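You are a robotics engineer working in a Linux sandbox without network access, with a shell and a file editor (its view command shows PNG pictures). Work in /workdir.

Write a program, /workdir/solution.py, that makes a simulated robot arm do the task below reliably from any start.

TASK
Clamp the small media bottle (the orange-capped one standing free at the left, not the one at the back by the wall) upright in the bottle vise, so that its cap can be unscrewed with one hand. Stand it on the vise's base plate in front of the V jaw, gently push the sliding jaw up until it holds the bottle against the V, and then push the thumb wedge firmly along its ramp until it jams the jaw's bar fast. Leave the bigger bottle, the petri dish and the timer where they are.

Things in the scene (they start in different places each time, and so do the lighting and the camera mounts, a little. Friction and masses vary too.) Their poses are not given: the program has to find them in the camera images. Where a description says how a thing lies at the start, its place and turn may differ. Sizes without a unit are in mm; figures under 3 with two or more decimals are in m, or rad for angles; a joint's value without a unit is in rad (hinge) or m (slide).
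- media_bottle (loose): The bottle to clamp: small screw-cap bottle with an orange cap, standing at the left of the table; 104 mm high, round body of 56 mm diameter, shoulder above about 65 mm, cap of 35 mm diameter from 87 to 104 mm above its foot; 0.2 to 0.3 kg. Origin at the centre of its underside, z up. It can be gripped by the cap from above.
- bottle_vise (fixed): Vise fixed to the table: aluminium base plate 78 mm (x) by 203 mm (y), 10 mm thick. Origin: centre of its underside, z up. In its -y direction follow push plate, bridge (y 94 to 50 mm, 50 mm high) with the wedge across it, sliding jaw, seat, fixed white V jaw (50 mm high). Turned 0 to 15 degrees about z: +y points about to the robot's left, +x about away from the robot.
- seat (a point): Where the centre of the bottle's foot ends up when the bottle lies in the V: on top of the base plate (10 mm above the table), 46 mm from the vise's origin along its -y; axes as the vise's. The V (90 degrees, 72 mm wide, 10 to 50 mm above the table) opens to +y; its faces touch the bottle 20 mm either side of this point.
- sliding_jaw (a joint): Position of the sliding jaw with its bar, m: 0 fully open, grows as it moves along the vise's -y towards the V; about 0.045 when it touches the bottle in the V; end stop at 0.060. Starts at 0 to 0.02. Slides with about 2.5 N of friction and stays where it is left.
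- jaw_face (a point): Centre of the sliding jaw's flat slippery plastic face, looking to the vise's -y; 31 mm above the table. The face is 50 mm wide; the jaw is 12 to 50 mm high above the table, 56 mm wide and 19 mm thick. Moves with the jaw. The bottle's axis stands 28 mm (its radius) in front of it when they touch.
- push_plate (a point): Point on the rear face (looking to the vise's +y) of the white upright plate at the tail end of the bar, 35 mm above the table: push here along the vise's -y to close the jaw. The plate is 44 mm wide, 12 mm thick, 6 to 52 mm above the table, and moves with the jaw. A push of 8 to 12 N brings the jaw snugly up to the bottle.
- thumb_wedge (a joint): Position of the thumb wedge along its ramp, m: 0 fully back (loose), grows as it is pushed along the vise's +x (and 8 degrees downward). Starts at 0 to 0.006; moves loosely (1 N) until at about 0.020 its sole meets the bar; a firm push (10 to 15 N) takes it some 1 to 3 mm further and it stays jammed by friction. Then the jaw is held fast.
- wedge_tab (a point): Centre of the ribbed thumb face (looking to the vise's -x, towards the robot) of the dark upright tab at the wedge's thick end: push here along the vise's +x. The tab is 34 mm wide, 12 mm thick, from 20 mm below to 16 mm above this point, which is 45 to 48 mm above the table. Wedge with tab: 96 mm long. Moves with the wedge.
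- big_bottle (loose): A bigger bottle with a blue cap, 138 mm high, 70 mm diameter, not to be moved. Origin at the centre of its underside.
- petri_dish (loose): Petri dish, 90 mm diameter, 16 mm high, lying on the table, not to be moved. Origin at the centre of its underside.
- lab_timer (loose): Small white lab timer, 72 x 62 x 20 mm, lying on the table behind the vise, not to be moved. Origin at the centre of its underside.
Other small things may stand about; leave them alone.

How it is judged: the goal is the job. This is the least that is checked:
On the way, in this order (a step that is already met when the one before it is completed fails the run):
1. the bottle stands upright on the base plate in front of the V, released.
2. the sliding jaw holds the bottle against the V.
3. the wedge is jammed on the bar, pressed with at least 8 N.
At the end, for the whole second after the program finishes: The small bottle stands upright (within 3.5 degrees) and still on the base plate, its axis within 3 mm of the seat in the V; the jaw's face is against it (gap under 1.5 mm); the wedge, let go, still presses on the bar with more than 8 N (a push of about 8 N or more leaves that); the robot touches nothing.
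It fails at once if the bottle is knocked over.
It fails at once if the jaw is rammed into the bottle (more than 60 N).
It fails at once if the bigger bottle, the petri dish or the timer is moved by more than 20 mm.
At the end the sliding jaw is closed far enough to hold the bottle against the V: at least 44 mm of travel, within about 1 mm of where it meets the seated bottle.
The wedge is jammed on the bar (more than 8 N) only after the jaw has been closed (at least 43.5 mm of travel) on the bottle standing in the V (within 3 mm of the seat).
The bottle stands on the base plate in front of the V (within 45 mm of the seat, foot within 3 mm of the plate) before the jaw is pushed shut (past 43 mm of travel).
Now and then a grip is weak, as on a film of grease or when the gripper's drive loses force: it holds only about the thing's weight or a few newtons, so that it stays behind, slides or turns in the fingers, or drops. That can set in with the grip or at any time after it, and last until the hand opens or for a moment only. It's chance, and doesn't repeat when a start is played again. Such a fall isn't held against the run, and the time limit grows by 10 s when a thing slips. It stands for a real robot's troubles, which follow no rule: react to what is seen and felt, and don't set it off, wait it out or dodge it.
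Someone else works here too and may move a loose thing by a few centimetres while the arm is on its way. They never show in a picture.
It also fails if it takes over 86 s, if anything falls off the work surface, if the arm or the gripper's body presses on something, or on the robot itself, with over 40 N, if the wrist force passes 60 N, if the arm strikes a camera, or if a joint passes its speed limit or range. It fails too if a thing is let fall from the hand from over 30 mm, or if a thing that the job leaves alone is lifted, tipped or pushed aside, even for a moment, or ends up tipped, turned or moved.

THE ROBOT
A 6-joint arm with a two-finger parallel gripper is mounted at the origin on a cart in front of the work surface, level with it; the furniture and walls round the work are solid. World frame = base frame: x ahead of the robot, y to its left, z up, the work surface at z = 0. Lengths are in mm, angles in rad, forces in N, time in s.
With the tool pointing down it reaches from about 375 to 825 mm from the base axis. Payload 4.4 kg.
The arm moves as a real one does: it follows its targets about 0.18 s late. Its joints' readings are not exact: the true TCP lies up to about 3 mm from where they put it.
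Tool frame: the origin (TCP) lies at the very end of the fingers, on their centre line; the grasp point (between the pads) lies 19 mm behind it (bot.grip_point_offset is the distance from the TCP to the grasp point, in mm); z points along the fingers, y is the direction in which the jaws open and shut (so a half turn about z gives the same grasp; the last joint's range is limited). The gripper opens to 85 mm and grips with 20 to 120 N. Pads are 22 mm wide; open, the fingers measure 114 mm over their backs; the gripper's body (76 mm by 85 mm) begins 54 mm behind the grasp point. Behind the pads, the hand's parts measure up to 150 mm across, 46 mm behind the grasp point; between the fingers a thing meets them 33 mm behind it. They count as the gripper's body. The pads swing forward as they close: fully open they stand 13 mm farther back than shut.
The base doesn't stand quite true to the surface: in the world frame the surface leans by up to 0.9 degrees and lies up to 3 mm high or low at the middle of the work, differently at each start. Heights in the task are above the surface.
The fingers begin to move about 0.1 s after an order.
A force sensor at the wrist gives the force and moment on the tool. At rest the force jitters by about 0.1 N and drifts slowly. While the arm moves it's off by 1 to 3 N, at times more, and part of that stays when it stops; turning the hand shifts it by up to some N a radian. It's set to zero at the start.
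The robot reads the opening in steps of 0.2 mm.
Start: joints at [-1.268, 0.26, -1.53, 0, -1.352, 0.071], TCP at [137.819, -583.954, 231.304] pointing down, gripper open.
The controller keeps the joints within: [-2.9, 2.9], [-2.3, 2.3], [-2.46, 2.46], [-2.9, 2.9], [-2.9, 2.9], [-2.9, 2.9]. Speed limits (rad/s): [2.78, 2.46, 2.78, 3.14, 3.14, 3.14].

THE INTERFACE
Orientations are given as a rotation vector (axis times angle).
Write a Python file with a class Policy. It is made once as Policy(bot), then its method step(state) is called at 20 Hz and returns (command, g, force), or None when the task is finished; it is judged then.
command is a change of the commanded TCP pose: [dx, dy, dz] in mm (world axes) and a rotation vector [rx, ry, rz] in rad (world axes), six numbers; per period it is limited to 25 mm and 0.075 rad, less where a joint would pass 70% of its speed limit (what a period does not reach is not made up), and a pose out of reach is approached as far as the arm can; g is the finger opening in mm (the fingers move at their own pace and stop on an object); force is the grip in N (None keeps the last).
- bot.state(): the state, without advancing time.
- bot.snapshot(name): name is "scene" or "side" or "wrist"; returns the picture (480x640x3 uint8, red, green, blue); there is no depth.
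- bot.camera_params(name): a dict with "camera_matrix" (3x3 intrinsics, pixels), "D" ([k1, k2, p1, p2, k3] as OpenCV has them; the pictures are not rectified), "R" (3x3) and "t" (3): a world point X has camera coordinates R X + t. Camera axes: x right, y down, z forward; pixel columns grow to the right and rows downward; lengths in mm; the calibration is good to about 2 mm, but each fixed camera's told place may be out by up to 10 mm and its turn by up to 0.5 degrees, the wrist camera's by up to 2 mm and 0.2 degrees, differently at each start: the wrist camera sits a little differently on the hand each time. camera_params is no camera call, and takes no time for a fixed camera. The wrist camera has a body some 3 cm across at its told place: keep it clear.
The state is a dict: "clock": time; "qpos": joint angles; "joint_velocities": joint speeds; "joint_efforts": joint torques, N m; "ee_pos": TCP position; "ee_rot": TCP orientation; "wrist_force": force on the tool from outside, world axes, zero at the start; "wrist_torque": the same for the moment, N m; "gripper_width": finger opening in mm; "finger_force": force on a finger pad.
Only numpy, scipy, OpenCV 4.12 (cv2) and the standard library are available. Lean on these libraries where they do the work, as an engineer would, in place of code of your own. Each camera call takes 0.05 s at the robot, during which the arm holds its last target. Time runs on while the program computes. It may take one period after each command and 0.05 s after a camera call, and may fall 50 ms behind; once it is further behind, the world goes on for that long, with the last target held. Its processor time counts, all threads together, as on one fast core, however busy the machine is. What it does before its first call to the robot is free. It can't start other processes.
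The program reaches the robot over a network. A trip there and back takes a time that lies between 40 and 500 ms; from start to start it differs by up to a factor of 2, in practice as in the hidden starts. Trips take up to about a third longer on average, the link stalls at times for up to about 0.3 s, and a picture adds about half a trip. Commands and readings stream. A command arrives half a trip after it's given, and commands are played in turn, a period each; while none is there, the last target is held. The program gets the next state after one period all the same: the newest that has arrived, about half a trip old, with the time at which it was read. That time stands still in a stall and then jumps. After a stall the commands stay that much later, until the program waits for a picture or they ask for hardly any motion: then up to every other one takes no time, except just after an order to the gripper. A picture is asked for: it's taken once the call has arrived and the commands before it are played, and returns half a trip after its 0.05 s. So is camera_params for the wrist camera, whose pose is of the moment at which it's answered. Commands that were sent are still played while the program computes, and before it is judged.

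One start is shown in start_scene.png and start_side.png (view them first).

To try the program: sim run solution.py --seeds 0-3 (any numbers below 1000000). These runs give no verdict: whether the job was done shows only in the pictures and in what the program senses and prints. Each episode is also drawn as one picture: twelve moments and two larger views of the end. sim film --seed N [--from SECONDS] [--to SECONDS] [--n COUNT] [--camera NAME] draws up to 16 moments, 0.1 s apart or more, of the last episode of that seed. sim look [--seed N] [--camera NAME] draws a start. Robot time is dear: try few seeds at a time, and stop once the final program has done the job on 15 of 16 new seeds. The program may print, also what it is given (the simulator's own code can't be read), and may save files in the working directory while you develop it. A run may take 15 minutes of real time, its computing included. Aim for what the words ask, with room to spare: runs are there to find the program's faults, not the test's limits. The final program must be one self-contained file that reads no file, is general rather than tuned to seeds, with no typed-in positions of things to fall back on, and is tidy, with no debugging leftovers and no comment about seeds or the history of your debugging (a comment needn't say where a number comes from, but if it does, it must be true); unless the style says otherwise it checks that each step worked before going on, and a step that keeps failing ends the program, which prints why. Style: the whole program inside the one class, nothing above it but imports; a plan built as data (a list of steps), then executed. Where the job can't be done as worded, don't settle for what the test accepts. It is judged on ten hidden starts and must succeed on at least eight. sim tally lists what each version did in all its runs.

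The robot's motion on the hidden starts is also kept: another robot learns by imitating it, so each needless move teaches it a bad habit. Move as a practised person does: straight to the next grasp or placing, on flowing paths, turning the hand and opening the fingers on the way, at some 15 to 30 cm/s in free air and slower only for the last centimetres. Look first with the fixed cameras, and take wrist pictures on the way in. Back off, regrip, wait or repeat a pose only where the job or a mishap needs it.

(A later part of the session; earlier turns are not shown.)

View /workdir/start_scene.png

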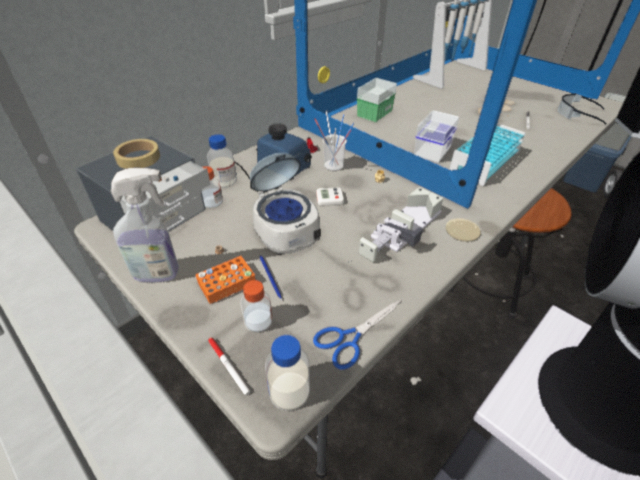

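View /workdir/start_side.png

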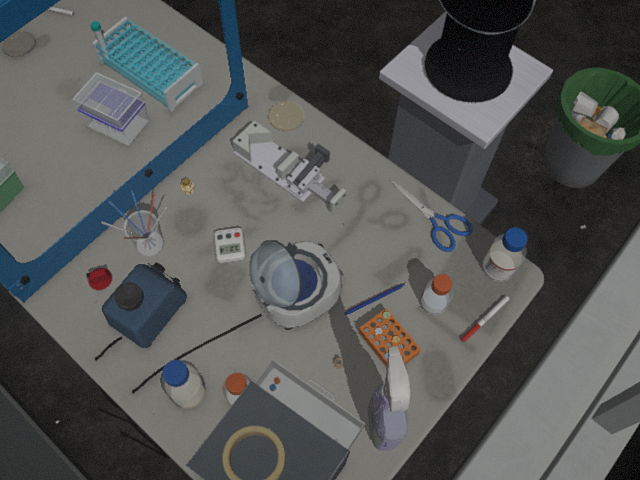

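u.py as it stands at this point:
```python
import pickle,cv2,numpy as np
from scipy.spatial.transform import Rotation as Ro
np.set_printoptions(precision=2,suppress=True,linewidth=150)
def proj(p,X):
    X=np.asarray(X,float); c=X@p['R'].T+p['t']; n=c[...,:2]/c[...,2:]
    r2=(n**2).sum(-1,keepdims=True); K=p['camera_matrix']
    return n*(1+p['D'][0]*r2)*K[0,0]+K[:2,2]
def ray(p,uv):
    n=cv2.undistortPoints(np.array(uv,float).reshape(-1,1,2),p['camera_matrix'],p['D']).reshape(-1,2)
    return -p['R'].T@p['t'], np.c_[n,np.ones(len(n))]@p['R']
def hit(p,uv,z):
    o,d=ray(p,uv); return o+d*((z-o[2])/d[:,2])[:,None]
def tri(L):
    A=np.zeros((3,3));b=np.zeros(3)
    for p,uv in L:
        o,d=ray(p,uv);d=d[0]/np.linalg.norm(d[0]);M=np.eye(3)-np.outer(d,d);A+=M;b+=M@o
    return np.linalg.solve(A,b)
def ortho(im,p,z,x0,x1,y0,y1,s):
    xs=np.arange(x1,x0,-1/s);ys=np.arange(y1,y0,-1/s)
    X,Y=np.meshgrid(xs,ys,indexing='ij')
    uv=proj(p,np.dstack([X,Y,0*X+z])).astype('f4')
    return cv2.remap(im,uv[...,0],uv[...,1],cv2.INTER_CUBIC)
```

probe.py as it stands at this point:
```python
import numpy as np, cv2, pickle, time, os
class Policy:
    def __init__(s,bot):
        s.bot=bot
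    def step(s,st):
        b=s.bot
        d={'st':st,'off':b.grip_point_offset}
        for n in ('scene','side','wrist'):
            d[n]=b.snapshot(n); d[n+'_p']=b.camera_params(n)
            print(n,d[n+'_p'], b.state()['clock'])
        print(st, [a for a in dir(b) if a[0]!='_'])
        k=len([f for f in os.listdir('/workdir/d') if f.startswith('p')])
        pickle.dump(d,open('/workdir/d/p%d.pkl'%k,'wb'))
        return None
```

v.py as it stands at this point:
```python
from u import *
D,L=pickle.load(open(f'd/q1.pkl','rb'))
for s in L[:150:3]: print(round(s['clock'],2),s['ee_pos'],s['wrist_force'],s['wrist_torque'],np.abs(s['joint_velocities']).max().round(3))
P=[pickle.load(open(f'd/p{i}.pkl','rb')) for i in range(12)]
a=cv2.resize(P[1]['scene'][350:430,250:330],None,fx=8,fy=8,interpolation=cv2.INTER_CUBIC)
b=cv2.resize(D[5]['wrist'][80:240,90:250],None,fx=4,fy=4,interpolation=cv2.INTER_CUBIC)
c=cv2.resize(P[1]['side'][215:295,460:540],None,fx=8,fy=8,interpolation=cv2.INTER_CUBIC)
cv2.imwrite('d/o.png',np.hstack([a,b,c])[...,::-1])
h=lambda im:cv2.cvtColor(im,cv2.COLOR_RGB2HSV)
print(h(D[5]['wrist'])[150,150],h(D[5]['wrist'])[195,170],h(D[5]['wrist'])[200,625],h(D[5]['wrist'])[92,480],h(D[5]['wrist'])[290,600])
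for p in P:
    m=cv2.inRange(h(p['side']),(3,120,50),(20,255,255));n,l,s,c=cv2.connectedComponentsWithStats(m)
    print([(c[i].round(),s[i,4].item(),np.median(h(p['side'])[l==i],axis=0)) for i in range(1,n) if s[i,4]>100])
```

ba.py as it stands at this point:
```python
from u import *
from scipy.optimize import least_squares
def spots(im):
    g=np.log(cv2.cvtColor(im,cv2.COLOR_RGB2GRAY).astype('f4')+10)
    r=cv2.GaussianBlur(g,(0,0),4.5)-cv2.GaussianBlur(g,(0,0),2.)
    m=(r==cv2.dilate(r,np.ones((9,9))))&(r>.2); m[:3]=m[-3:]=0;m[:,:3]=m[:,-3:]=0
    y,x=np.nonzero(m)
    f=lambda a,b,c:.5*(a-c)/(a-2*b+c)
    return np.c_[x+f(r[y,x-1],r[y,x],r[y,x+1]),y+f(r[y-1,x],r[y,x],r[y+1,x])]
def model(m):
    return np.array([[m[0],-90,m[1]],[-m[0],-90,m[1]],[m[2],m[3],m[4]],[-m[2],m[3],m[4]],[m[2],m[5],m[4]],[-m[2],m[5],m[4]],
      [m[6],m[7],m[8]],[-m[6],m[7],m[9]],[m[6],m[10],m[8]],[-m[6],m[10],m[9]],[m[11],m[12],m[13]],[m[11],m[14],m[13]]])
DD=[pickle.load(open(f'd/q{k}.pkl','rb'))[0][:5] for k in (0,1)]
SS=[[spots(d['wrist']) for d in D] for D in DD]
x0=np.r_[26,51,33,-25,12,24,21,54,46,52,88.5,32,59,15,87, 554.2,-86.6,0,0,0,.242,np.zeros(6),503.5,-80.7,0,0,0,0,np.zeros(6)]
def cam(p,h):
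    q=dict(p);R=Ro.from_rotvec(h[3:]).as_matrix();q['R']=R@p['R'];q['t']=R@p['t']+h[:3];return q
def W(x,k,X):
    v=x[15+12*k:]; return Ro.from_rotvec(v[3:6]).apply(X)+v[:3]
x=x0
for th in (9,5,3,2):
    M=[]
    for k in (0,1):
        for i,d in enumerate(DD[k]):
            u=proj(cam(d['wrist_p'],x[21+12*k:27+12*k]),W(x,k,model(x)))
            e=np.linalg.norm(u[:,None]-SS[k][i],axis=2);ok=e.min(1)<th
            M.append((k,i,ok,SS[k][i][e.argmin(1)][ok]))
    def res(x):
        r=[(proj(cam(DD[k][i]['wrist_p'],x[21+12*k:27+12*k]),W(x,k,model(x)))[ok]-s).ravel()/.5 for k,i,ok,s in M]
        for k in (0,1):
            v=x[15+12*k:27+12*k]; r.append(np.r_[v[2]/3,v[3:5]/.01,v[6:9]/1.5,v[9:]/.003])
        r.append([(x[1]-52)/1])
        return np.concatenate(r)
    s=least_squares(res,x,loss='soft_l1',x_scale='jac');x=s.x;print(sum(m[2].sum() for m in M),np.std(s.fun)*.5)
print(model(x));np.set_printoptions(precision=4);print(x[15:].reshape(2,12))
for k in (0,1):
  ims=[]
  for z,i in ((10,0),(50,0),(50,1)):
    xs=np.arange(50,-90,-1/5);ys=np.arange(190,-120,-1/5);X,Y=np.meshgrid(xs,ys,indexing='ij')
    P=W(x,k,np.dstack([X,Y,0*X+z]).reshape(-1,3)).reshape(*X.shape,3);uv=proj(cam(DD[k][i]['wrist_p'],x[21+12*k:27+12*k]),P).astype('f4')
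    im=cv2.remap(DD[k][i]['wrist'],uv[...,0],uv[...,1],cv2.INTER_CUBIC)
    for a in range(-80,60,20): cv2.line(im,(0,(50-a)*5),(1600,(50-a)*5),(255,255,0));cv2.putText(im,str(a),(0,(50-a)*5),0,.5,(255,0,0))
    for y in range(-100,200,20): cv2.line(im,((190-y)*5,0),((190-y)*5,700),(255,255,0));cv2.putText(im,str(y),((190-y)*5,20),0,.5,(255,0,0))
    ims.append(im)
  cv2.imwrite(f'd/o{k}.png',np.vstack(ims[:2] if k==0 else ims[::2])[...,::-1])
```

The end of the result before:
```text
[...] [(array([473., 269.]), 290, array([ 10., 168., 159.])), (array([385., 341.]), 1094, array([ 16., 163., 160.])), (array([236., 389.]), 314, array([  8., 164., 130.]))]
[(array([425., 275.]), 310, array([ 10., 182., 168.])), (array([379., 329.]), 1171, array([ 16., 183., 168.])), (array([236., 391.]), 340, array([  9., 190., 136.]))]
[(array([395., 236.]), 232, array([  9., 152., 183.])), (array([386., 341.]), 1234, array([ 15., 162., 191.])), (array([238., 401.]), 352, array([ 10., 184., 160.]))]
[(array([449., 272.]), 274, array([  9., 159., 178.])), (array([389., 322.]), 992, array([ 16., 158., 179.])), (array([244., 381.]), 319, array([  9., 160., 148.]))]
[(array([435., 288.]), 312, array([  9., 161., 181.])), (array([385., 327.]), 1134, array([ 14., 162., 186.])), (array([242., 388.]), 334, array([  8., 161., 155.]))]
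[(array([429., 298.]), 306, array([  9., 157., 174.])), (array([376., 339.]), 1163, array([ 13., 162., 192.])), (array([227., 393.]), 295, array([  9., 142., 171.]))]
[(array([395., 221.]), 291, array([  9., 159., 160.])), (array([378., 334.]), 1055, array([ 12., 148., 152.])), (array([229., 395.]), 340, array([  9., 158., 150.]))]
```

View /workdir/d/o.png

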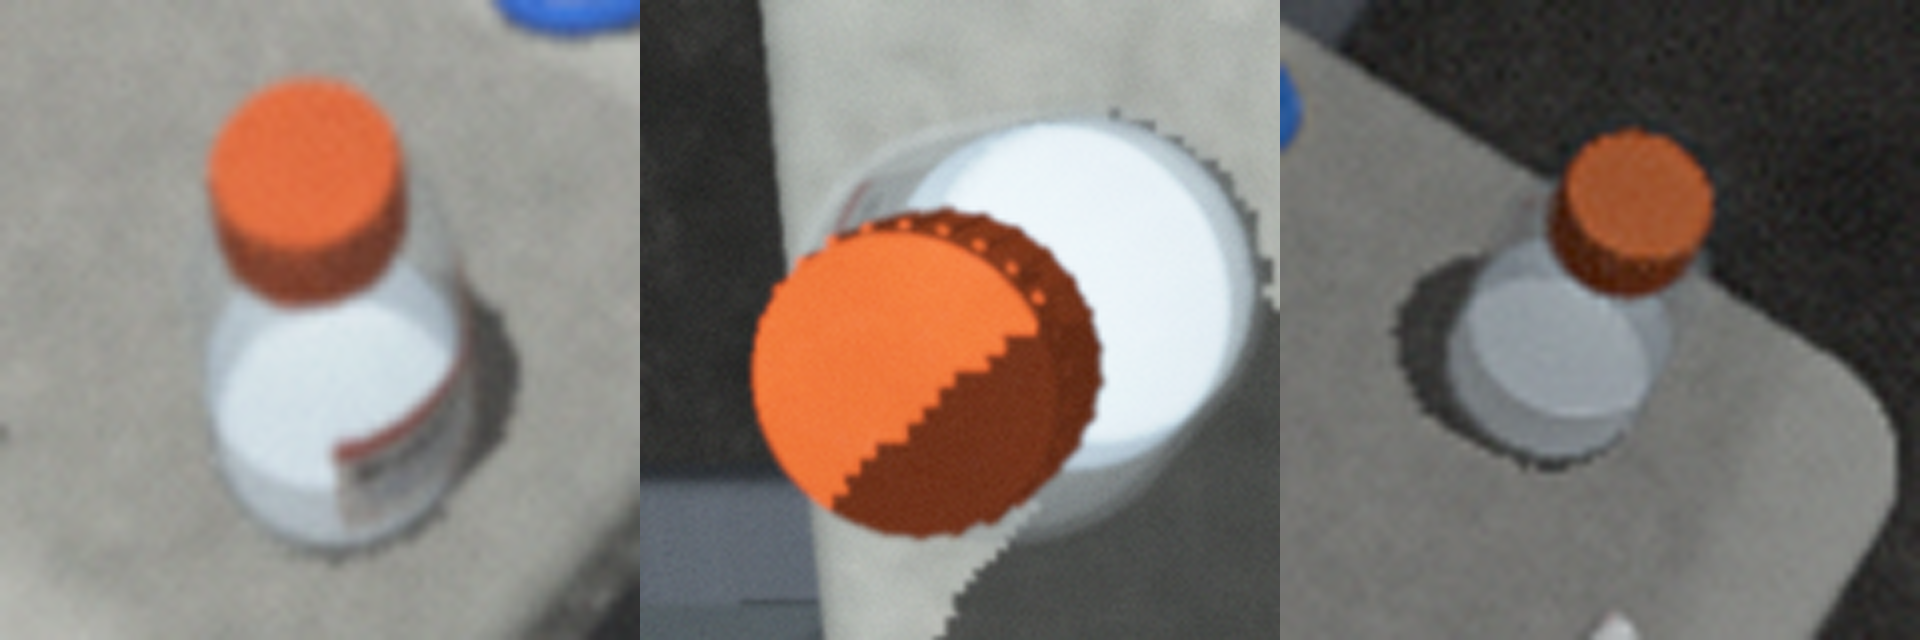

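```bash
cd /workdir; cat > solution.py <<'E'
import cv2
import numpy as np
from scipy.optimize import least_squares
from scipy.spatial.transform import Rotation


class Policy:
    """Stands the small media bottle in the vise, closes the jaw and jams the wedge.

    Units are mm, rad, N and s. The tool always points down, so a hand pose is
    (x, y, z, yaw), with yaw the heading of the tool's x axis (the camera's side).
    """

    class StepFailed(Exception):
        pass

    DT = 0.05
    FAST, CARRY, NEAR = 280.0, 220.0, 90.0
    ACCEL = 600.0
    TURN_ARM = 200.0
    REACH = (375.0, 825.0)

    CAP_RADIUS, CAP_HEIGHT, CAP_TOP = 17.5, 17.0, 104.0
    BIG_CAP_TOP = 138.0
    ORANGE = ((4, 110, 40), (22, 255, 255))
    BLUE = ((100, 140, 50), (118, 255, 255))
    GRIP_DEPTH = 19.0
    GRIP_FORCE = 40.0

    SCREWS = np.array([(side * x, y, z) for x, y, z in ((26.2, -88.4, 52), (33, -24.6, 14), (33, 24, 14))
                       for side in (1, -1)]
                      + [(x, y, z) for x, z in ((21, 44), (-21, 49.7)) for y in (54.6, 89.3)])
    PLATE_TOP, SEAT_Y = 10.0, -46.0
    PUSH_PLATE_OPEN_Y, JAW_TRAVEL = 179.0, 45.0
    TAB_BACK_X, TAB_Y, WEDGE_TRAVEL = -74.0, 72.0, 20.0

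    def __init__(self, bot):
        self.bot = bot
        self.plan = [
            ("survey the table", self.survey),
            ("measure the vise", self.measure_vise),
            ("grip the bottle", self.grip_bottle),
            ("stand the bottle in the vise", self.place_bottle),
            ("close the jaw", self.close_jaw),
            ("jam the wedge", self.jam_wedge),
        ]
        self.opening, self.grip_force = 85.0, self.GRIP_FORCE
        self.commands = self.execute()

    def step(self, state):
        self.state = state
        return next(self.commands, None)

    def execute(self):
        for name, action in self.plan:
            try:
                yield from action()
            except self.StepFailed as why:
                print(f"Could not {name}: {why}")
                return

    # steps
    def survey(self):
        self.pose = self.measured_pose()
        self.mount = self.read_camera_mount()
        image, camera = self.fixed_view("side")
        self.vise_origin, self.vise_yaw = self.find_vise(image, camera)
        self.vise_turn = Rotation.from_euler("z", self.vise_yaw)
        self.cap = self.find_caps(image, camera, self.ORANGE, self.CAP_TOP, self.CAP_RADIUS)[0]
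        self.big = self.find_caps(image, camera, self.BLUE, self.BIG_CAP_TOP, 22.0)
        print('coarse', self.vise_origin, self.vise_yaw, self.cap, self.big)
        yield from ()

    def measure_vise(self):
        view = self.at_vise(-55, 25, 200)
        heading = (np.arctan2(self.pose[1], self.pose[0]) + np.arctan2(view[1], view[0])) / 2
        tucked = np.r_[385 * np.cos(heading), 385 * np.sin(heading), (self.pose[2:] + view[2:]) / 2]
        yield from self.move([(tucked, self.FAST, 120), (view, self.FAST, 0)])
        image, camera = yield from self.wrist_view()
        self.fit_vise(image, camera)
        print('fine', self.vise_origin, self.vise_turn.as_rotvec())

    def grip_bottle(self):
        yaw = self.vise_yaw
        yield from self.move([(np.r_[self.cap[:2], self.cap[2] + 48, yaw], self.FAST, 0)])
        image, camera = yield from self.wrist_view()
        self.cap = self.fit_cap(image, camera, self.cap)
        print('cap', self.cap)
        self.opening = 66.0
        yield from self.move([(np.r_[self.cap[:2], self.cap[2] + 15, yaw], 150, 15),
                              (np.r_[self.cap[:2], self.cap[2] - self.GRIP_DEPTH, yaw], self.NEAR, 0)])
        yield from self.hold(2)
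        self.opening = 0.0
        yield from self.hold(20)

    def place_bottle(self):
        z = self.PLATE_TOP + self.CAP_TOP - self.GRIP_DEPTH
        y = self.SEAT_Y + 7
        yield from self.move([(self.pose + (0, 0, 60, 0), self.CARRY, 45),
                              (self.at_vise(0, 190, z + 68), self.CARRY, 80),
                              (self.at_vise(0, y, z + 68), self.CARRY, 20),
                              (self.at_vise(0, y, z + 4), self.NEAR, 0)])
        yield from self.wrist_view()
        yield from self.creep(np.array([0, 0, -1.0]), 9, 8, 2)
        self.opening = 60
        yield from self.hold(10)
        yield from self.move([(self.pose + (0, 0, 50, 0), self.CARRY, 0)])
        image, camera = yield from self.wrist_view()
        print('placed', self.in_vise(self.fit_cap(image, camera, self.at_vise(0, y, 114)[:3])))

    def close_jaw(self):
        self.opening = 0
        y = self.PUSH_PLATE_OPEN_Y + 28
        yield from self.move([(self.at_vise(0, y, 110), self.FAST, 40), (self.at_vise(0, y, 30), 150, 0)])
        yield from self.wrist_view()
        d = self.vise_turn.apply([0, -1, 0])
        yield from self.creep(d, 50, 7, 15)
        yield from self.creep(d, 30, 10, 2)
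        yield from self.wrist_view()

    def jam_wedge(self):
        y = self.in_vise(self.pose[:3])[1]
        x = self.TAB_BACK_X - 25
        yield from self.move([(self.at_vise(0, y + 12, 32), self.NEAR, 8), (self.at_vise(-50, y + 12, 45), 150, 20),
                              (self.at_vise(x, y - 20, 45), 150, 20), (self.at_vise(x, self.TAB_Y, 42), 150, 0)])
        yield from self.wrist_view()
        d = self.vise_turn.apply([np.cos(0.14), 0, -np.sin(0.14)])
        yield from self.creep(d, 27, 7, 12)
        yield from self.creep(d, 20, 13, 2)
        yield from self.wrist_view()
        yield from self.move([(self.pose - np.r_[d * 15, 0], self.NEAR, 10), (self.pose - np.r_[d * 20, 0] + (0, 0, 90, 0), 200, 0)])
        yield from self.wrist_view()

    def creep(self, d, dist, force, speed):
        yield from self.hold(6)
        tare = self.state["wrist_force"]
        for _ in range(int(dist / speed / self.DT)):
            if (tare - self.state["wrist_force"]) @ d > force:
                break
            yield self.command(self.pose + np.r_[d * speed * self.DT, 0])
        yield from self.hold(16)
        print('creep', self.state['clock'], self.in_vise(self.state['ee_pos']), self.in_vise(self.pose[:3]), self.state["wrist_force"] - tare)

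    # motion
    def measured_pose(self):
        x_axis = Rotation.from_rotvec(self.state["ee_rot"]).apply([1, 0, 0])
        return np.r_[self.state["ee_pos"], np.arctan2(x_axis[1], x_axis[0])]

    def at_vise(self, x, y, z):
        return np.r_[self.vise_origin + self.vise_turn.apply([x, y, z]), self.vise_yaw]

    def in_vise(self, point):
        return self.vise_turn.inv().apply(point[:3] - self.vise_origin)

    def command(self, pose):
        change, self.pose = pose - self.pose, pose
        return np.r_[change[:3], 0.0, 0.0, change[3]], self.opening, self.grip_force

    def hold(self, periods):
        for _ in range(periods):
            yield self.command(self.pose)

    def move(self, legs, end_speed=0.0):
        for pose in self.trajectory(legs, end_speed):
            yield self.command(pose)

    def trajectory(self, legs, end_speed):
        scale = np.array([1, 1, 1, self.TURN_ARM])
        corners = [self.pose * scale] + [pose * scale for pose, _, _ in legs]
        points, limits = [corners[0]], [0.0]
        for i, (_, speed, blend) in enumerate(legs, 1):
            corner = corners[i]
            onward = corners[min(i + 1, len(legs))] - corner
            back = points[-1] - corner
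            room, ahead = np.linalg.norm(back), np.linalg.norm(onward)
            enter = corner + back * min(1, blend / max(room, 1e-6))
            leave = corner + onward * min(0.6, blend / max(ahead, 1e-6))
            line = np.linspace(points[-1], enter, 2 + int(room))[1:]
            u = np.linspace(0, 1, 2 + 2 * int(blend))[1:, None]
            bend = (1 - u) ** 2 * enter + 2 * u * (1 - u) * corner + u ** 2 * leave
            points += [*line, *bend]
            limits += [speed] * (len(line) + len(bend))
        points, limits = np.array(points), np.array(limits, float)
        keep = np.r_[True, np.linalg.norm(np.diff(points, axis=0), axis=1) > 1e-6]
        points, limits = points[keep], limits[keep]
        if len(points) < 3:
            return [corners[-1] / scale]
        steps = np.diff(points, axis=0)
        lengths = np.linalg.norm(steps, axis=1)
        curvature = np.linalg.norm(np.diff(steps / lengths[:, None], axis=0), axis=1) / lengths[1:]
        limits[1:-1] = np.minimum(limits[1:-1], np.sqrt(self.ACCEL / (curvature + 1e-9)))
        limits[-1] = end_speed
        ramp = 2 * self.ACCEL * np.r_[0, np.cumsum(lengths)]
        squared = np.minimum.accumulate(limits ** 2 - ramp) + ramp
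        speeds = np.sqrt(np.maximum(np.minimum.accumulate((squared + ramp)[::-1])[::-1] - ramp, 0))
        times = np.r_[0, np.cumsum(2 * lengths / (speeds[1:] + speeds[:-1]))]
        ticks = np.linspace(0, times[-1], int(np.ceil(times[-1] / self.DT)) + 1)[1:]
        return np.column_stack([np.interp(ticks, times, axis) for axis in points.T]) / scale

    # cameras
    def read_camera_mount(self):
        camera = self.bot.camera_params("wrist")
        hand = Rotation.from_rotvec(self.state["ee_rot"]).as_matrix()
        return dict(camera, R=camera["R"] @ hand, t=camera["t"] + camera["R"] @ self.state["ee_pos"])

    def fixed_view(self, name):
        return self.bot.snapshot(name), self.bot.camera_params(name)

    def wrist_view(self):
        yield from self.hold(4)
        image = self.bot.snapshot("wrist")
        self.state = self.bot.state()
        turn = self.mount["R"] @ Rotation.from_rotvec(self.state["ee_rot"]).as_matrix().T
        return image, dict(self.mount, R=turn, t=self.mount["t"] - turn @ self.state["ee_pos"])

    @staticmethod
    def project(camera, points):
        pixels, _ = cv2.projectPoints(np.asarray(points, float).reshape(-1, 3), cv2.Rodrigues(camera["R"])[0],
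                                      camera["t"], camera["camera_matrix"], camera["D"])
        return pixels.reshape(-1, 2)

    @staticmethod
    def back_project(camera, pixels, height):
        flat = cv2.undistortPoints(np.asarray(pixels, float).reshape(-1, 1, 2), camera["camera_matrix"], camera["D"])
        rays = np.c_[flat.reshape(-1, 2), np.ones(len(flat))] @ camera["R"]
        eye = -camera["R"].T @ camera["t"]
        return eye + rays * ((height - eye[2]) / rays[:, 2:])

    @staticmethod
    def log_grey(image):
        return np.log(cv2.cvtColor(image, cv2.COLOR_RGB2GRAY).astype(np.float32) + 10)

    def find_vise(self, image, camera):
        cell, half = 2.0, 200
        xs, ys = np.arange(self.REACH[0] - 100, self.REACH[1] + 100, cell), np.arange(-600, 600, cell)
        grid = np.stack(np.meshgrid(xs, ys, [48.0]), -1)
        lookup = self.project(camera, grid).reshape(len(ys), len(xs), 2).astype(np.float32)
        plan = cv2.remap(self.log_grey(image), lookup, None, cv2.INTER_LINEAR, borderMode=cv2.BORDER_REPLICATE)
        box = lambda x0, x1, y0, y1: [(x0, y0), (x1, y0), (x1, y1), (x0, y1)]
        parts = [([(-36, -50), (0, -86), (36, -50), (36, -101), (-36, -101)], 0.4),
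                 (box(-28, 28, 18, 36), 0.3), (box(-22, 22, 155, 171), 0.2),
                 (box(-28, 28, 50, 94), 0.4), (box(-70, 22, 64, 80), -1.0), (box(-76, -58, 55, 89), -1.0)]
        corner = np.array([-115.0, -115.0])
        best = (-1.0,)
        for yaw in np.radians(np.arange(0, 16, 3)):
            turn = Rotation.from_euler("z", yaw).as_matrix()[:2, :2]
            drawing = np.zeros((150, 90), np.float32)
            for outline, shade in parts:
                cv2.fillPoly(drawing, [np.round((outline @ turn.T - corner) / cell).astype(np.int32)], shade)
            scores = cv2.matchTemplate(plan, cv2.GaussianBlur(drawing, (0, 0), 1), cv2.TM_CCOEFF_NORMED)
            _, score, _, (i, j) = cv2.minMaxLoc(scores)
            best = max(best, (score, xs[i] - corner[0], ys[j] - corner[1], yaw))
        print('score', best[0])
        return np.array([best[1], best[2], 0.0]), best[3]

    def fit_vise(self, image, camera):
        grey = self.log_grey(image)
        dark = cv2.GaussianBlur(grey, (0, 0), 4.5) - cv2.GaussianBlur(grey, (0, 0), 2.0)
        peaks = (dark == cv2.dilate(dark, np.ones((9, 9)))) & (dark > 0.15)
        rows, cols = np.nonzero(peaks[1:-1, 1:-1])
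        rows, cols = rows + 1, cols + 1
        vertex = lambda a, b, c: 0.5 * (a - c) / np.minimum(a - 2 * b + c, -1e-6)
        spots = np.c_[cols + vertex(dark[rows, cols - 1], dark[rows, cols], dark[rows, cols + 1]),
                      rows + vertex(dark[rows - 1, cols], dark[rows, cols], dark[rows + 1, cols])]
        seen = np.array([self.back_project(camera, spots, z)[:, :2] for z in self.SCREWS[:, 2]])
        best = (-1.0,)
        for yaw in self.vise_yaw + np.radians(np.arange(-10, 11)):
            votes = seen - Rotation.from_euler("z", yaw).apply(self.SCREWS)[:, None, :2]
            votes = votes[np.linalg.norm(votes - self.vise_origin[:2], axis=2) < 45]
            support = np.exp(-((votes[:, None] - votes) ** 2).sum(2) / 12).sum(1)
            best = max(best, (support.max(), *votes[support.argmax()], yaw))
        fit = np.array([best[1], best[2], 0, 0, 0, best[3]])
        screws = lambda p: self.project(camera, Rotation.from_euler("xyz", p[3:]).apply(self.SCREWS) + p[:3])
        for tolerance in (8, 4, 2.5):
            gaps = np.linalg.norm(screws(fit)[:, None] - spots, axis=2)
            found = gaps.min(1) < tolerance
            matched = spots[gaps.argmin(1)][found]
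            fit = least_squares(lambda p: np.r_[(screws(p)[found] - matched).ravel() / 0.6, p[2] / 5, p[3:5] / 0.008],
                                fit, loss="soft_l1", x_scale="jac").x
        print('screws', found.sum(), np.std(screws(fit)[found] - matched))
        self.vise_origin, self.vise_turn, self.vise_yaw = fit[:3], Rotation.from_euler("xyz", fit[3:]), fit[5]

    def outlines(self, image, colour):
        mask = cv2.inRange(cv2.cvtColor(cv2.GaussianBlur(image, (3, 3), 0), cv2.COLOR_RGB2HSV), *colour)
        contours, _ = cv2.findContours(mask, cv2.RETR_EXTERNAL, cv2.CHAIN_APPROX_NONE)
        return [c.reshape(-1, 2) for c in contours if len(c) > 25]

    def find_caps(self, image, camera, colour, top, radius):
        caps = []
        for outline in self.outlines(image, colour):
            points = self.back_project(camera, outline, top - self.CAP_HEIGHT / 2)[:, :2].astype(np.float32)
            centre, size = cv2.minEnclosingCircle(points)
            filled = cv2.contourArea(points) / (np.pi * size ** 2)
            if 0.75 * radius < size < 1.5 * radius and filled > 0.65 and np.hypot(*centre) < self.REACH[1]:
                caps.append(np.r_[centre, top])
        return caps

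    def fit_cap(self, image, camera, guess):
        best = None
        for outline in self.outlines(image, self.ORANGE):
            if len(outline) < 120:
                continue
            outline = outline[::2]
            a = self.back_project(camera, outline, guess[2])
            slope = (self.back_project(camera, outline, guess[2] - 1) - a)[:, :2]

            def misfit(p):
                rim = a[:, :2] + slope * (guess[2] - p[2]) - p[:2]
                depth = np.clip(-(rim * slope).sum(1) / (slope ** 2).sum(1), 1, self.CAP_HEIGHT)
                return np.linalg.norm(rim + slope * depth[:, None], axis=1) - self.CAP_RADIUS

            fit = least_squares(misfit, np.r_[a[:, :2].mean(0), guess[2]], loss="cauchy", f_scale=0.4, max_nfev=30)
            share = np.mean(np.abs(fit.fun) < 0.8)
            print('  capfit', fit.x, share)
            if best is None or share > best[0]:
                best = share, fit.x
        return best[1]
E
cat > mk.py <<'E'
# builds a logging wrapper round solution.py
src=open('/workdir/solution.py').read().replace('class Policy:','class Base:')
open('/workdir/dbg.py','w').write(src+'''
import pickle,os
np.set_printoptions(precision=2,suppress=True,linewidth=160)
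class Policy(Base):
    def __init__(s,bot):
        super().__init__(bot); s.log=[]; s.pics=[]; s.id=os.urandom(2).hex(); print('ID',s.id)
    def dump(s):
        pickle.dump(dict(log=s.log,pics=s.pics,o=getattr(s,'vise_origin',None),r=s.vise_turn.as_rotvec()),open('/workdir/d/r%s.pkl'%s.id,'wb'))
    def step(s,st):
        try: c=super().step(st)
        except Exception: s.dump(); raise
        s.log.append((st,s.pose.copy(),s.opening))
        if c is None: s.dump()
        return c
    def wrist_view(s):
        r=yield from super().wrist_view(); s.pics.append((r,s.state)); return r
    def fixed_view(s,n):
        r=super().fixed_view(n); s.pics.append((r,s.state)); return r
''')
E
cat > t.py <<'E'
from u import *
import time
from solution import Policy
P=Policy(None)
for i in range(12):
    d=pickle.load(open(f'd/p{i}.pkl','rb'));t=time.time()
    print(P.find_vise(d['side'],d['side_p']),time.time()-t)
    for n in ('side','scene'):print('   ',P.find_caps(d[n],d[n+'_p'],P.ORANGE,104,17.5),P.find_caps(d[n],d[n+'_p'],P.BLUE,138,22))
for k in (0,1):
    D,_=pickle.load(open(f'd/q{k}.pkl','rb'));d=pickle.load(open(f'd/p{k}.pkl','rb'))
    P.vise_origin,P.vise_yaw=P.find_vise(d['side'],d['side_p']);t=time.time()
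    P.fit_vise(D[0]['wrist'],D[0]['wrist_p']);print(P.vise_origin,P.vise_turn.as_rotvec()*57.3,time.time()-t);t=time.time()
    print(P.fit_cap(D[5]['wrist'],D[5]['wrist_p'],np.array([0,0,104.])),time.time()-t)
E
python3 t.py
```

```text
score 0.5401325821876526
(array([558., -89.,   0.]), np.float64(0.20943951023931956)) 0.18695902824401855
    [array([478.14, 326.  , 104.  ])] [array([586.76, 309.74, 138.  ])]
    [array([479.15, 331.69, 104.  ])] [array([584.11, 317.07, 138.  ])]
score 0.5543292760848999
(array([504., -77.,   0.]), np.float64(0.0)) 0.12385845184326172
    [array([381.08, 359.94, 104.  ])] [array([577.07, 314.16, 138.  ])]
    [array([386.14, 349.44, 104.  ])] [array([583.34, 304.67, 138.  ])]
score 0.5849917531013489
(array([ 582., -149.,    0.]), np.float64(0.0)) 0.10733461380004883
    [array([542.06, 189.9 , 104.  ])] [array([593.68, 304.93, 138.  ])]
    [array([514.98, 194.46, 104.  ])] [array([567.19, 305.18, 138.  ])]
score 0.5197432637214661
(array([ 582., -175.,    0.]), np.float64(0.10471975511965978)) 0.10526156425476074
    [array([553.41, 305.11, 104.  ])] [array([427.63, 335.51, 138.  ])]
    [] [array([418.18, 340.47, 138.  ])]
score 0.47624170780181885
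(array([566., -83.,   0.]), np.float64(0.05235987755982989)) 0.10912919044494629
    [array([444.57, 290.13, 104.  ])] [array([579.87, 296.81, 138.  ])]
    [array([451.78, 289.66, 104.  ])] [array([587.61, 299.65, 138.  ])]
score 0.4920649230480194
(array([498., -57.,   0.]), np.float64(0.0)) 0.10609912872314453
    [array([466.19, 328.5 , 104.  ])] [array([559.67, 302.15, 138.  ])]
    [array([468.96, 333.42, 104.  ])] [array([568.31, 304.05, 138.  ])]
score 0.4232582747936249
(array([ 580., -173.,    0.]), np.float64(0.05235987755982989)) 0.11017417907714844
    [array([561.22, 314.26, 104.  ])] [array([427.3 , 333.64, 138.  ])]
    [] [array([432.47, 324.4 , 138.  ])]
score 0.44786372780799866
(array([ 542., -121.,    0.]), np.float64(0.0)) 0.10883927345275879
    [array([507.76, 183.77, 104.  ])] [array([422.64, 331.22, 138.  ])]
    [array([502.31, 188.8 , 104.  ])] [array([424.94, 329.99, 138.  ])]
score 0.47751736640930176
(array([ 562., -131.,    0.]), np.float64(0.15707963267948966)) 0.10678410530090332
    [array([541.17, 318.95, 104.  ])] [array([436.65, 316.14, 138.  ])]
    [] [array([453.59, 324.27, 138.  ])]
score 0.41646072268486023
(array([ 652., -171.,    0.]), np.float64(0.15707963267948966)) 0.10762238502502441
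    [array([582.17, 329.48, 104.  ])] [array([470.77, 336.1 , 138.  ])]
    [] [array([460.86, 337.35, 138.  ])]
score 0.5085460543632507
(array([510., -29.,   0.]), np.float64(0.05235987755982989)) 0.10608291625976562
    [array([567.84, 332.07, 104.  ])] [array([432.02, 339.09, 138.  ])]
    [] [array([444.02, 326.84, 138.  ])]
score 0.5865940451622009
(array([ 540., -145.,    0.]), np.float64(0.05235987755982989)) 0.10635828971862793
    [array([488.99, 186.97, 104.  ])] [array([583.59, 307.1 , 138.  ])]
    [array([468.07, 193.68, 104.  ])] [array([561.66, 315.25, 138.  ])]
score 0.5401325821876526
screws 10 0.4680181037200528
[554.28 -86.11   0.75] [-0.17  1.04 13.98] 0.027019262313842773
  capfit [474.41 326.4  106.26] 1.0
  capfit [447.42 381.48 333.56] 1.0
[474.41 326.4  106.26] 0.019437313079833984
score 0.5543292760848999
screws 9 0.26305064814421414
[503.2  -81.72   1.19] [0.09 0.14 0.06] 0.03235292434692383
  capfit [447.69 382.27 332.88] 1.0
  capfit [389.08 354.37 114.26] 1.0
[447.69 382.27 332.88] 0.01927804946899414
```

```bash
cd /workdir; cat > t.py <<'E'
from u import *
from solution import Policy
P=Policy(None);o=[]
for i in range(12):
    d=pickle.load(open(f'd/p{i}.pkl','rb'))
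    v,a=P.find_vise(d['side'],d['side_p'])
    im=ortho(d['side'],d['side_p'],48,380,700,-340,160,1.2)
    for q in ((0,-86),(0,72),(-70,72)):
        w=v+Ro.from_euler('z',a).apply([*q,0]);cv2.circle(im,(int((160-w[1])*1.2),int((700-w[0])*1.2)),3,(255,0,0),-1)
    o.append(im)
cv2.imwrite('d/o.png',np.vstack([np.hstack(o[i:i+3]) for i in (0,3,6,9)])[...,::-1])
E
python3 t.py >/dev/null
```

View /workdir/d/o.png

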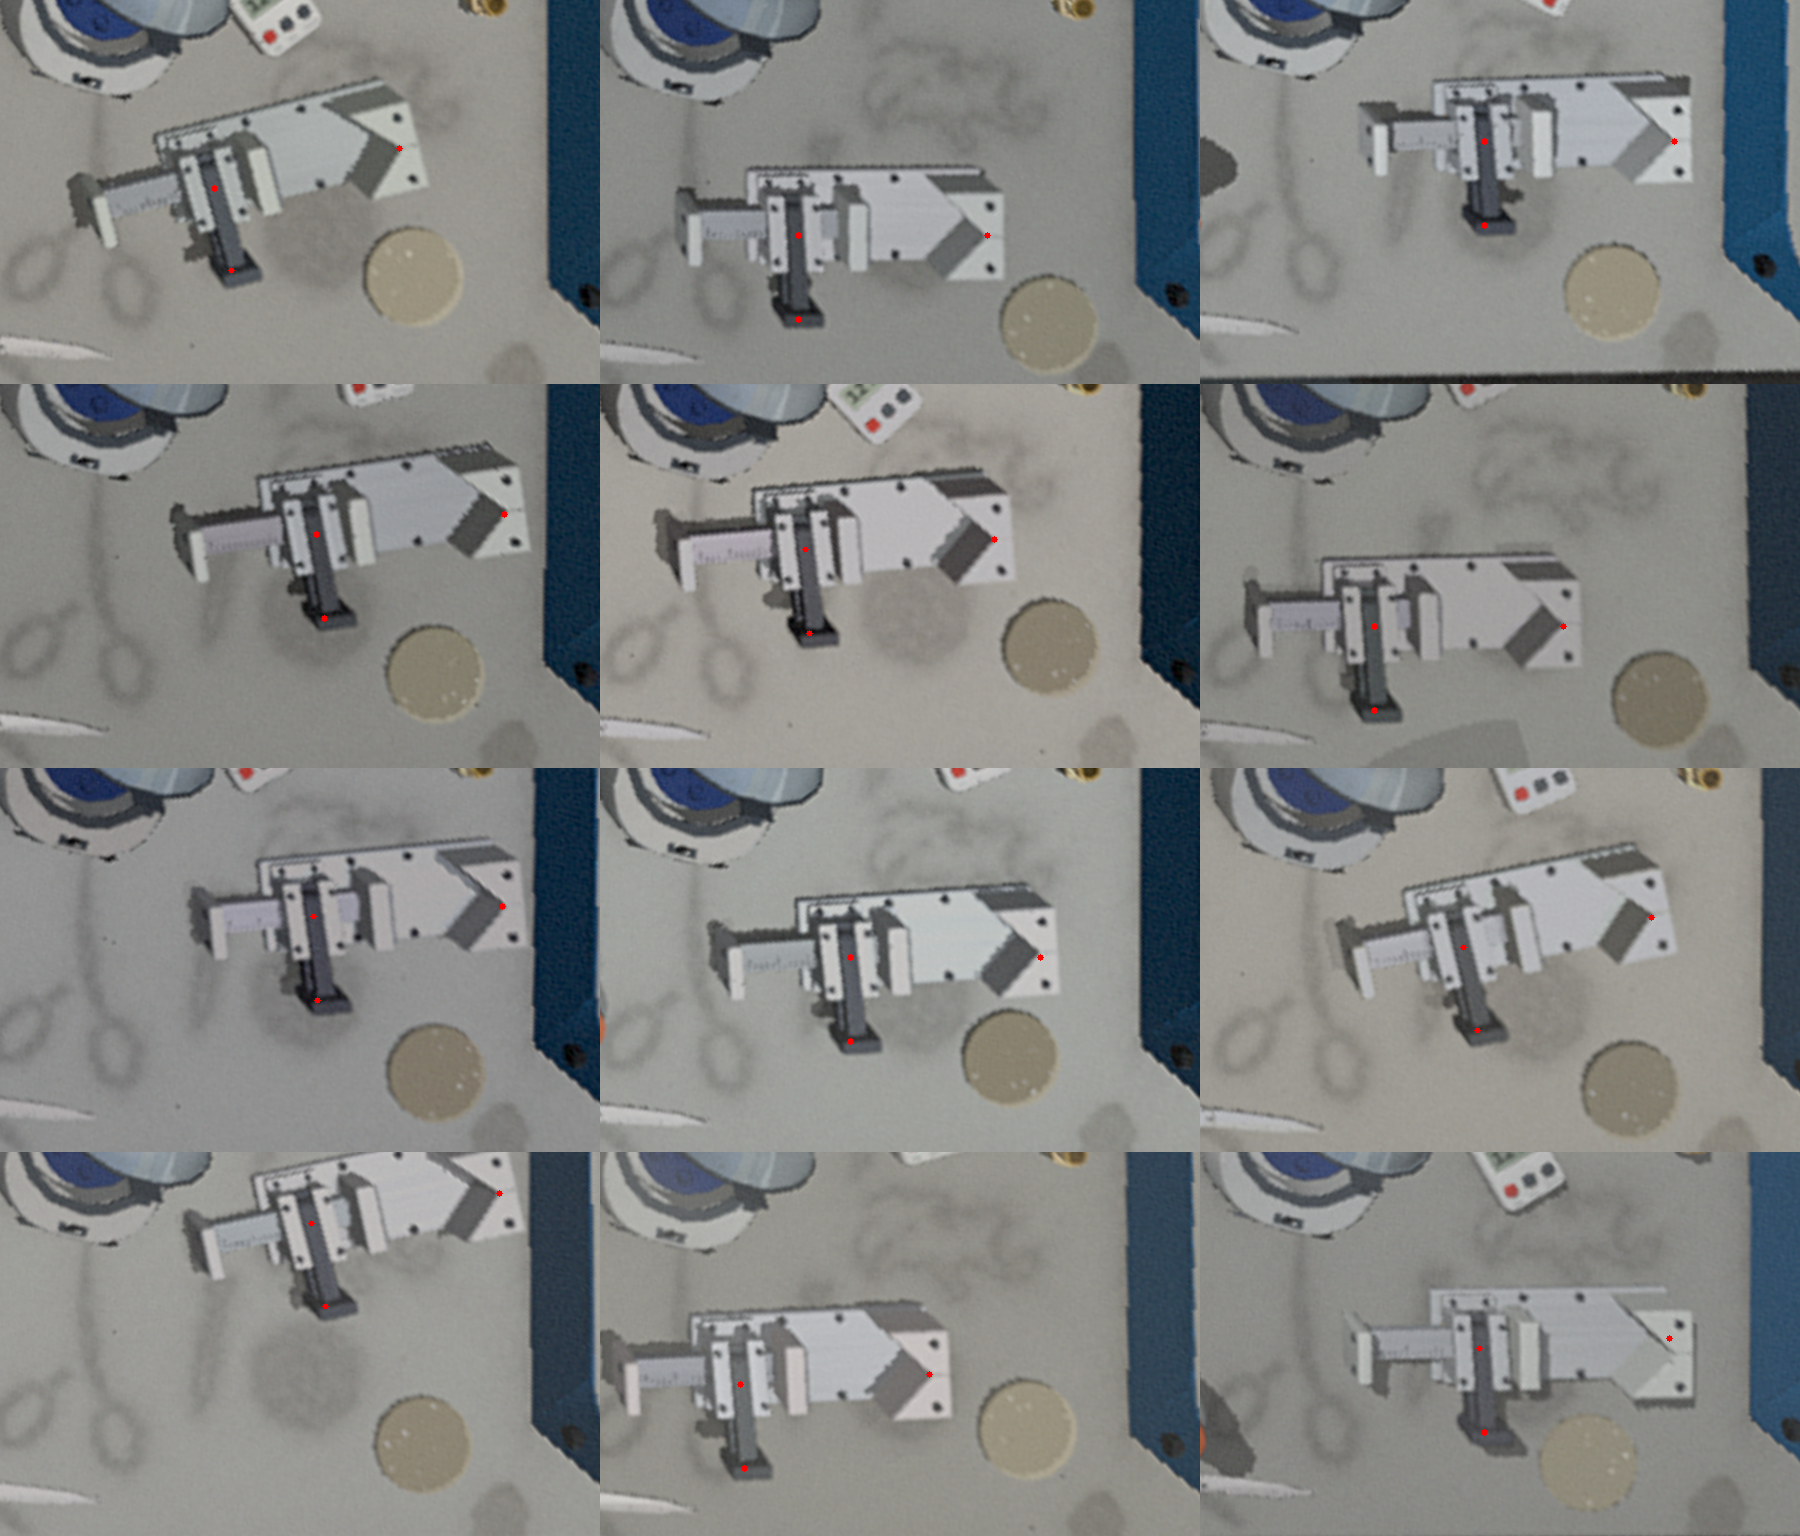

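```bash
cd /workdir; cat > t.py <<'E'
from u import *
d=pickle.load(open(f'd/p9.pkl','rb'));o=[]
for z in (0,70,100,170):
  r=[]
  for n in ('side','scene'):
    im=ortho(d[n],d[n+'_p'],z,570,850,-80,180,1.8)
    for x in range(600,850,50):cv2.line(im,(0,int((850-x)*1.8)),(1000,int((850-x)*1.8)),(255,255,0));cv2.putText(im,str(x),(0,int((850-x)*1.8)),0,.5,(255,0,0))
    for y in range(-50,180,50):cv2.line(im,(int((180-y)*1.8),0),(int((180-y)*1.8),900),(255,255,0));cv2.putText(im,str(y),(int((180-y)*1.8),20),0,.5,(255,0,0))
    r.append(im)
  o.append(np.vstack(r))
cv2.imwrite('d/o.png',np.hstack(o)[...,::-1])
E
python3 t.py
python3 - <<'E'
import re
s=open('/workdir/solution.py').read()
s=s.replace('''        mask = cv2.inRange(cv2.cvtColor(cv2.GaussianBlur(image, (3, 3), 0), cv2.COLOR_RGB2HSV), *colour)
''','''        hsv = cv2.cvtColor(cv2.GaussianBlur(image, (3, 3), 0), cv2.COLOR_RGB2HSV)
        chroma = hsv[..., 1].astype(np.float32) * hsv[..., 2]
        mask = cv2.inRange(hsv, *colour)
''')
open('/workdir/solution.py','w').write(s)
E
python3 mk.py; sim run dbg.py --seeds 1
```

View /workdir/d/o.png

```text
seed 1: ran (49.56 s, 0.14 s of it while the program computed)
  peaks (forces smoothed over 0.04 s; joint_speed as a share of its limit): {'wrist_N': 23.18, 'joint_speed': 0.23}
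  printed:
    ID 7b69
    score 0.540556013584137
    coarse [558. -89.   0.] 0.20943951023931956 [478.14 326.   104.  ] [array([586.76, 309.74, 138.  ])]
    screws 10 0.5658433151614265
    fine [553.53 -86.44   0.25] [-0.    0.02  0.24]
      capfit [474.64 327.73 106.08] 1.0
    cap [474.64 327.73 106.08]
    creep 16.9917 [  0.14 -39.39  93.15] [  0.12 -39.01  92.5 ] [ 0.4  -2.48  8.45]
      capfit [ 564.64 -123.02  114.16] 1.0
    placed [ -0.26 -38.08 113.96]
    creep 25.4917 [  0.34 157.18  30.73] [ -0.  157.5  30. ] [ 1.63  3.41 -1.58]
    creep 32.375 [  0.18 146.74  30.8 ] [  0.  145.9  30. ] [-8.33 13.11 -0.98]
    creep 38.45 [-72.49  71.72  38.57] [-72.26  72.    38.23] [-0.1  -0.37  0.28]
    creep 45.9583 [-59.97  71.74  37.04] [-59.59  72.    36.45] [-14.53  -4.47  16.74]
seed 1 drawn, picture: /workdir/pics/film_15_1.png
1 run
```

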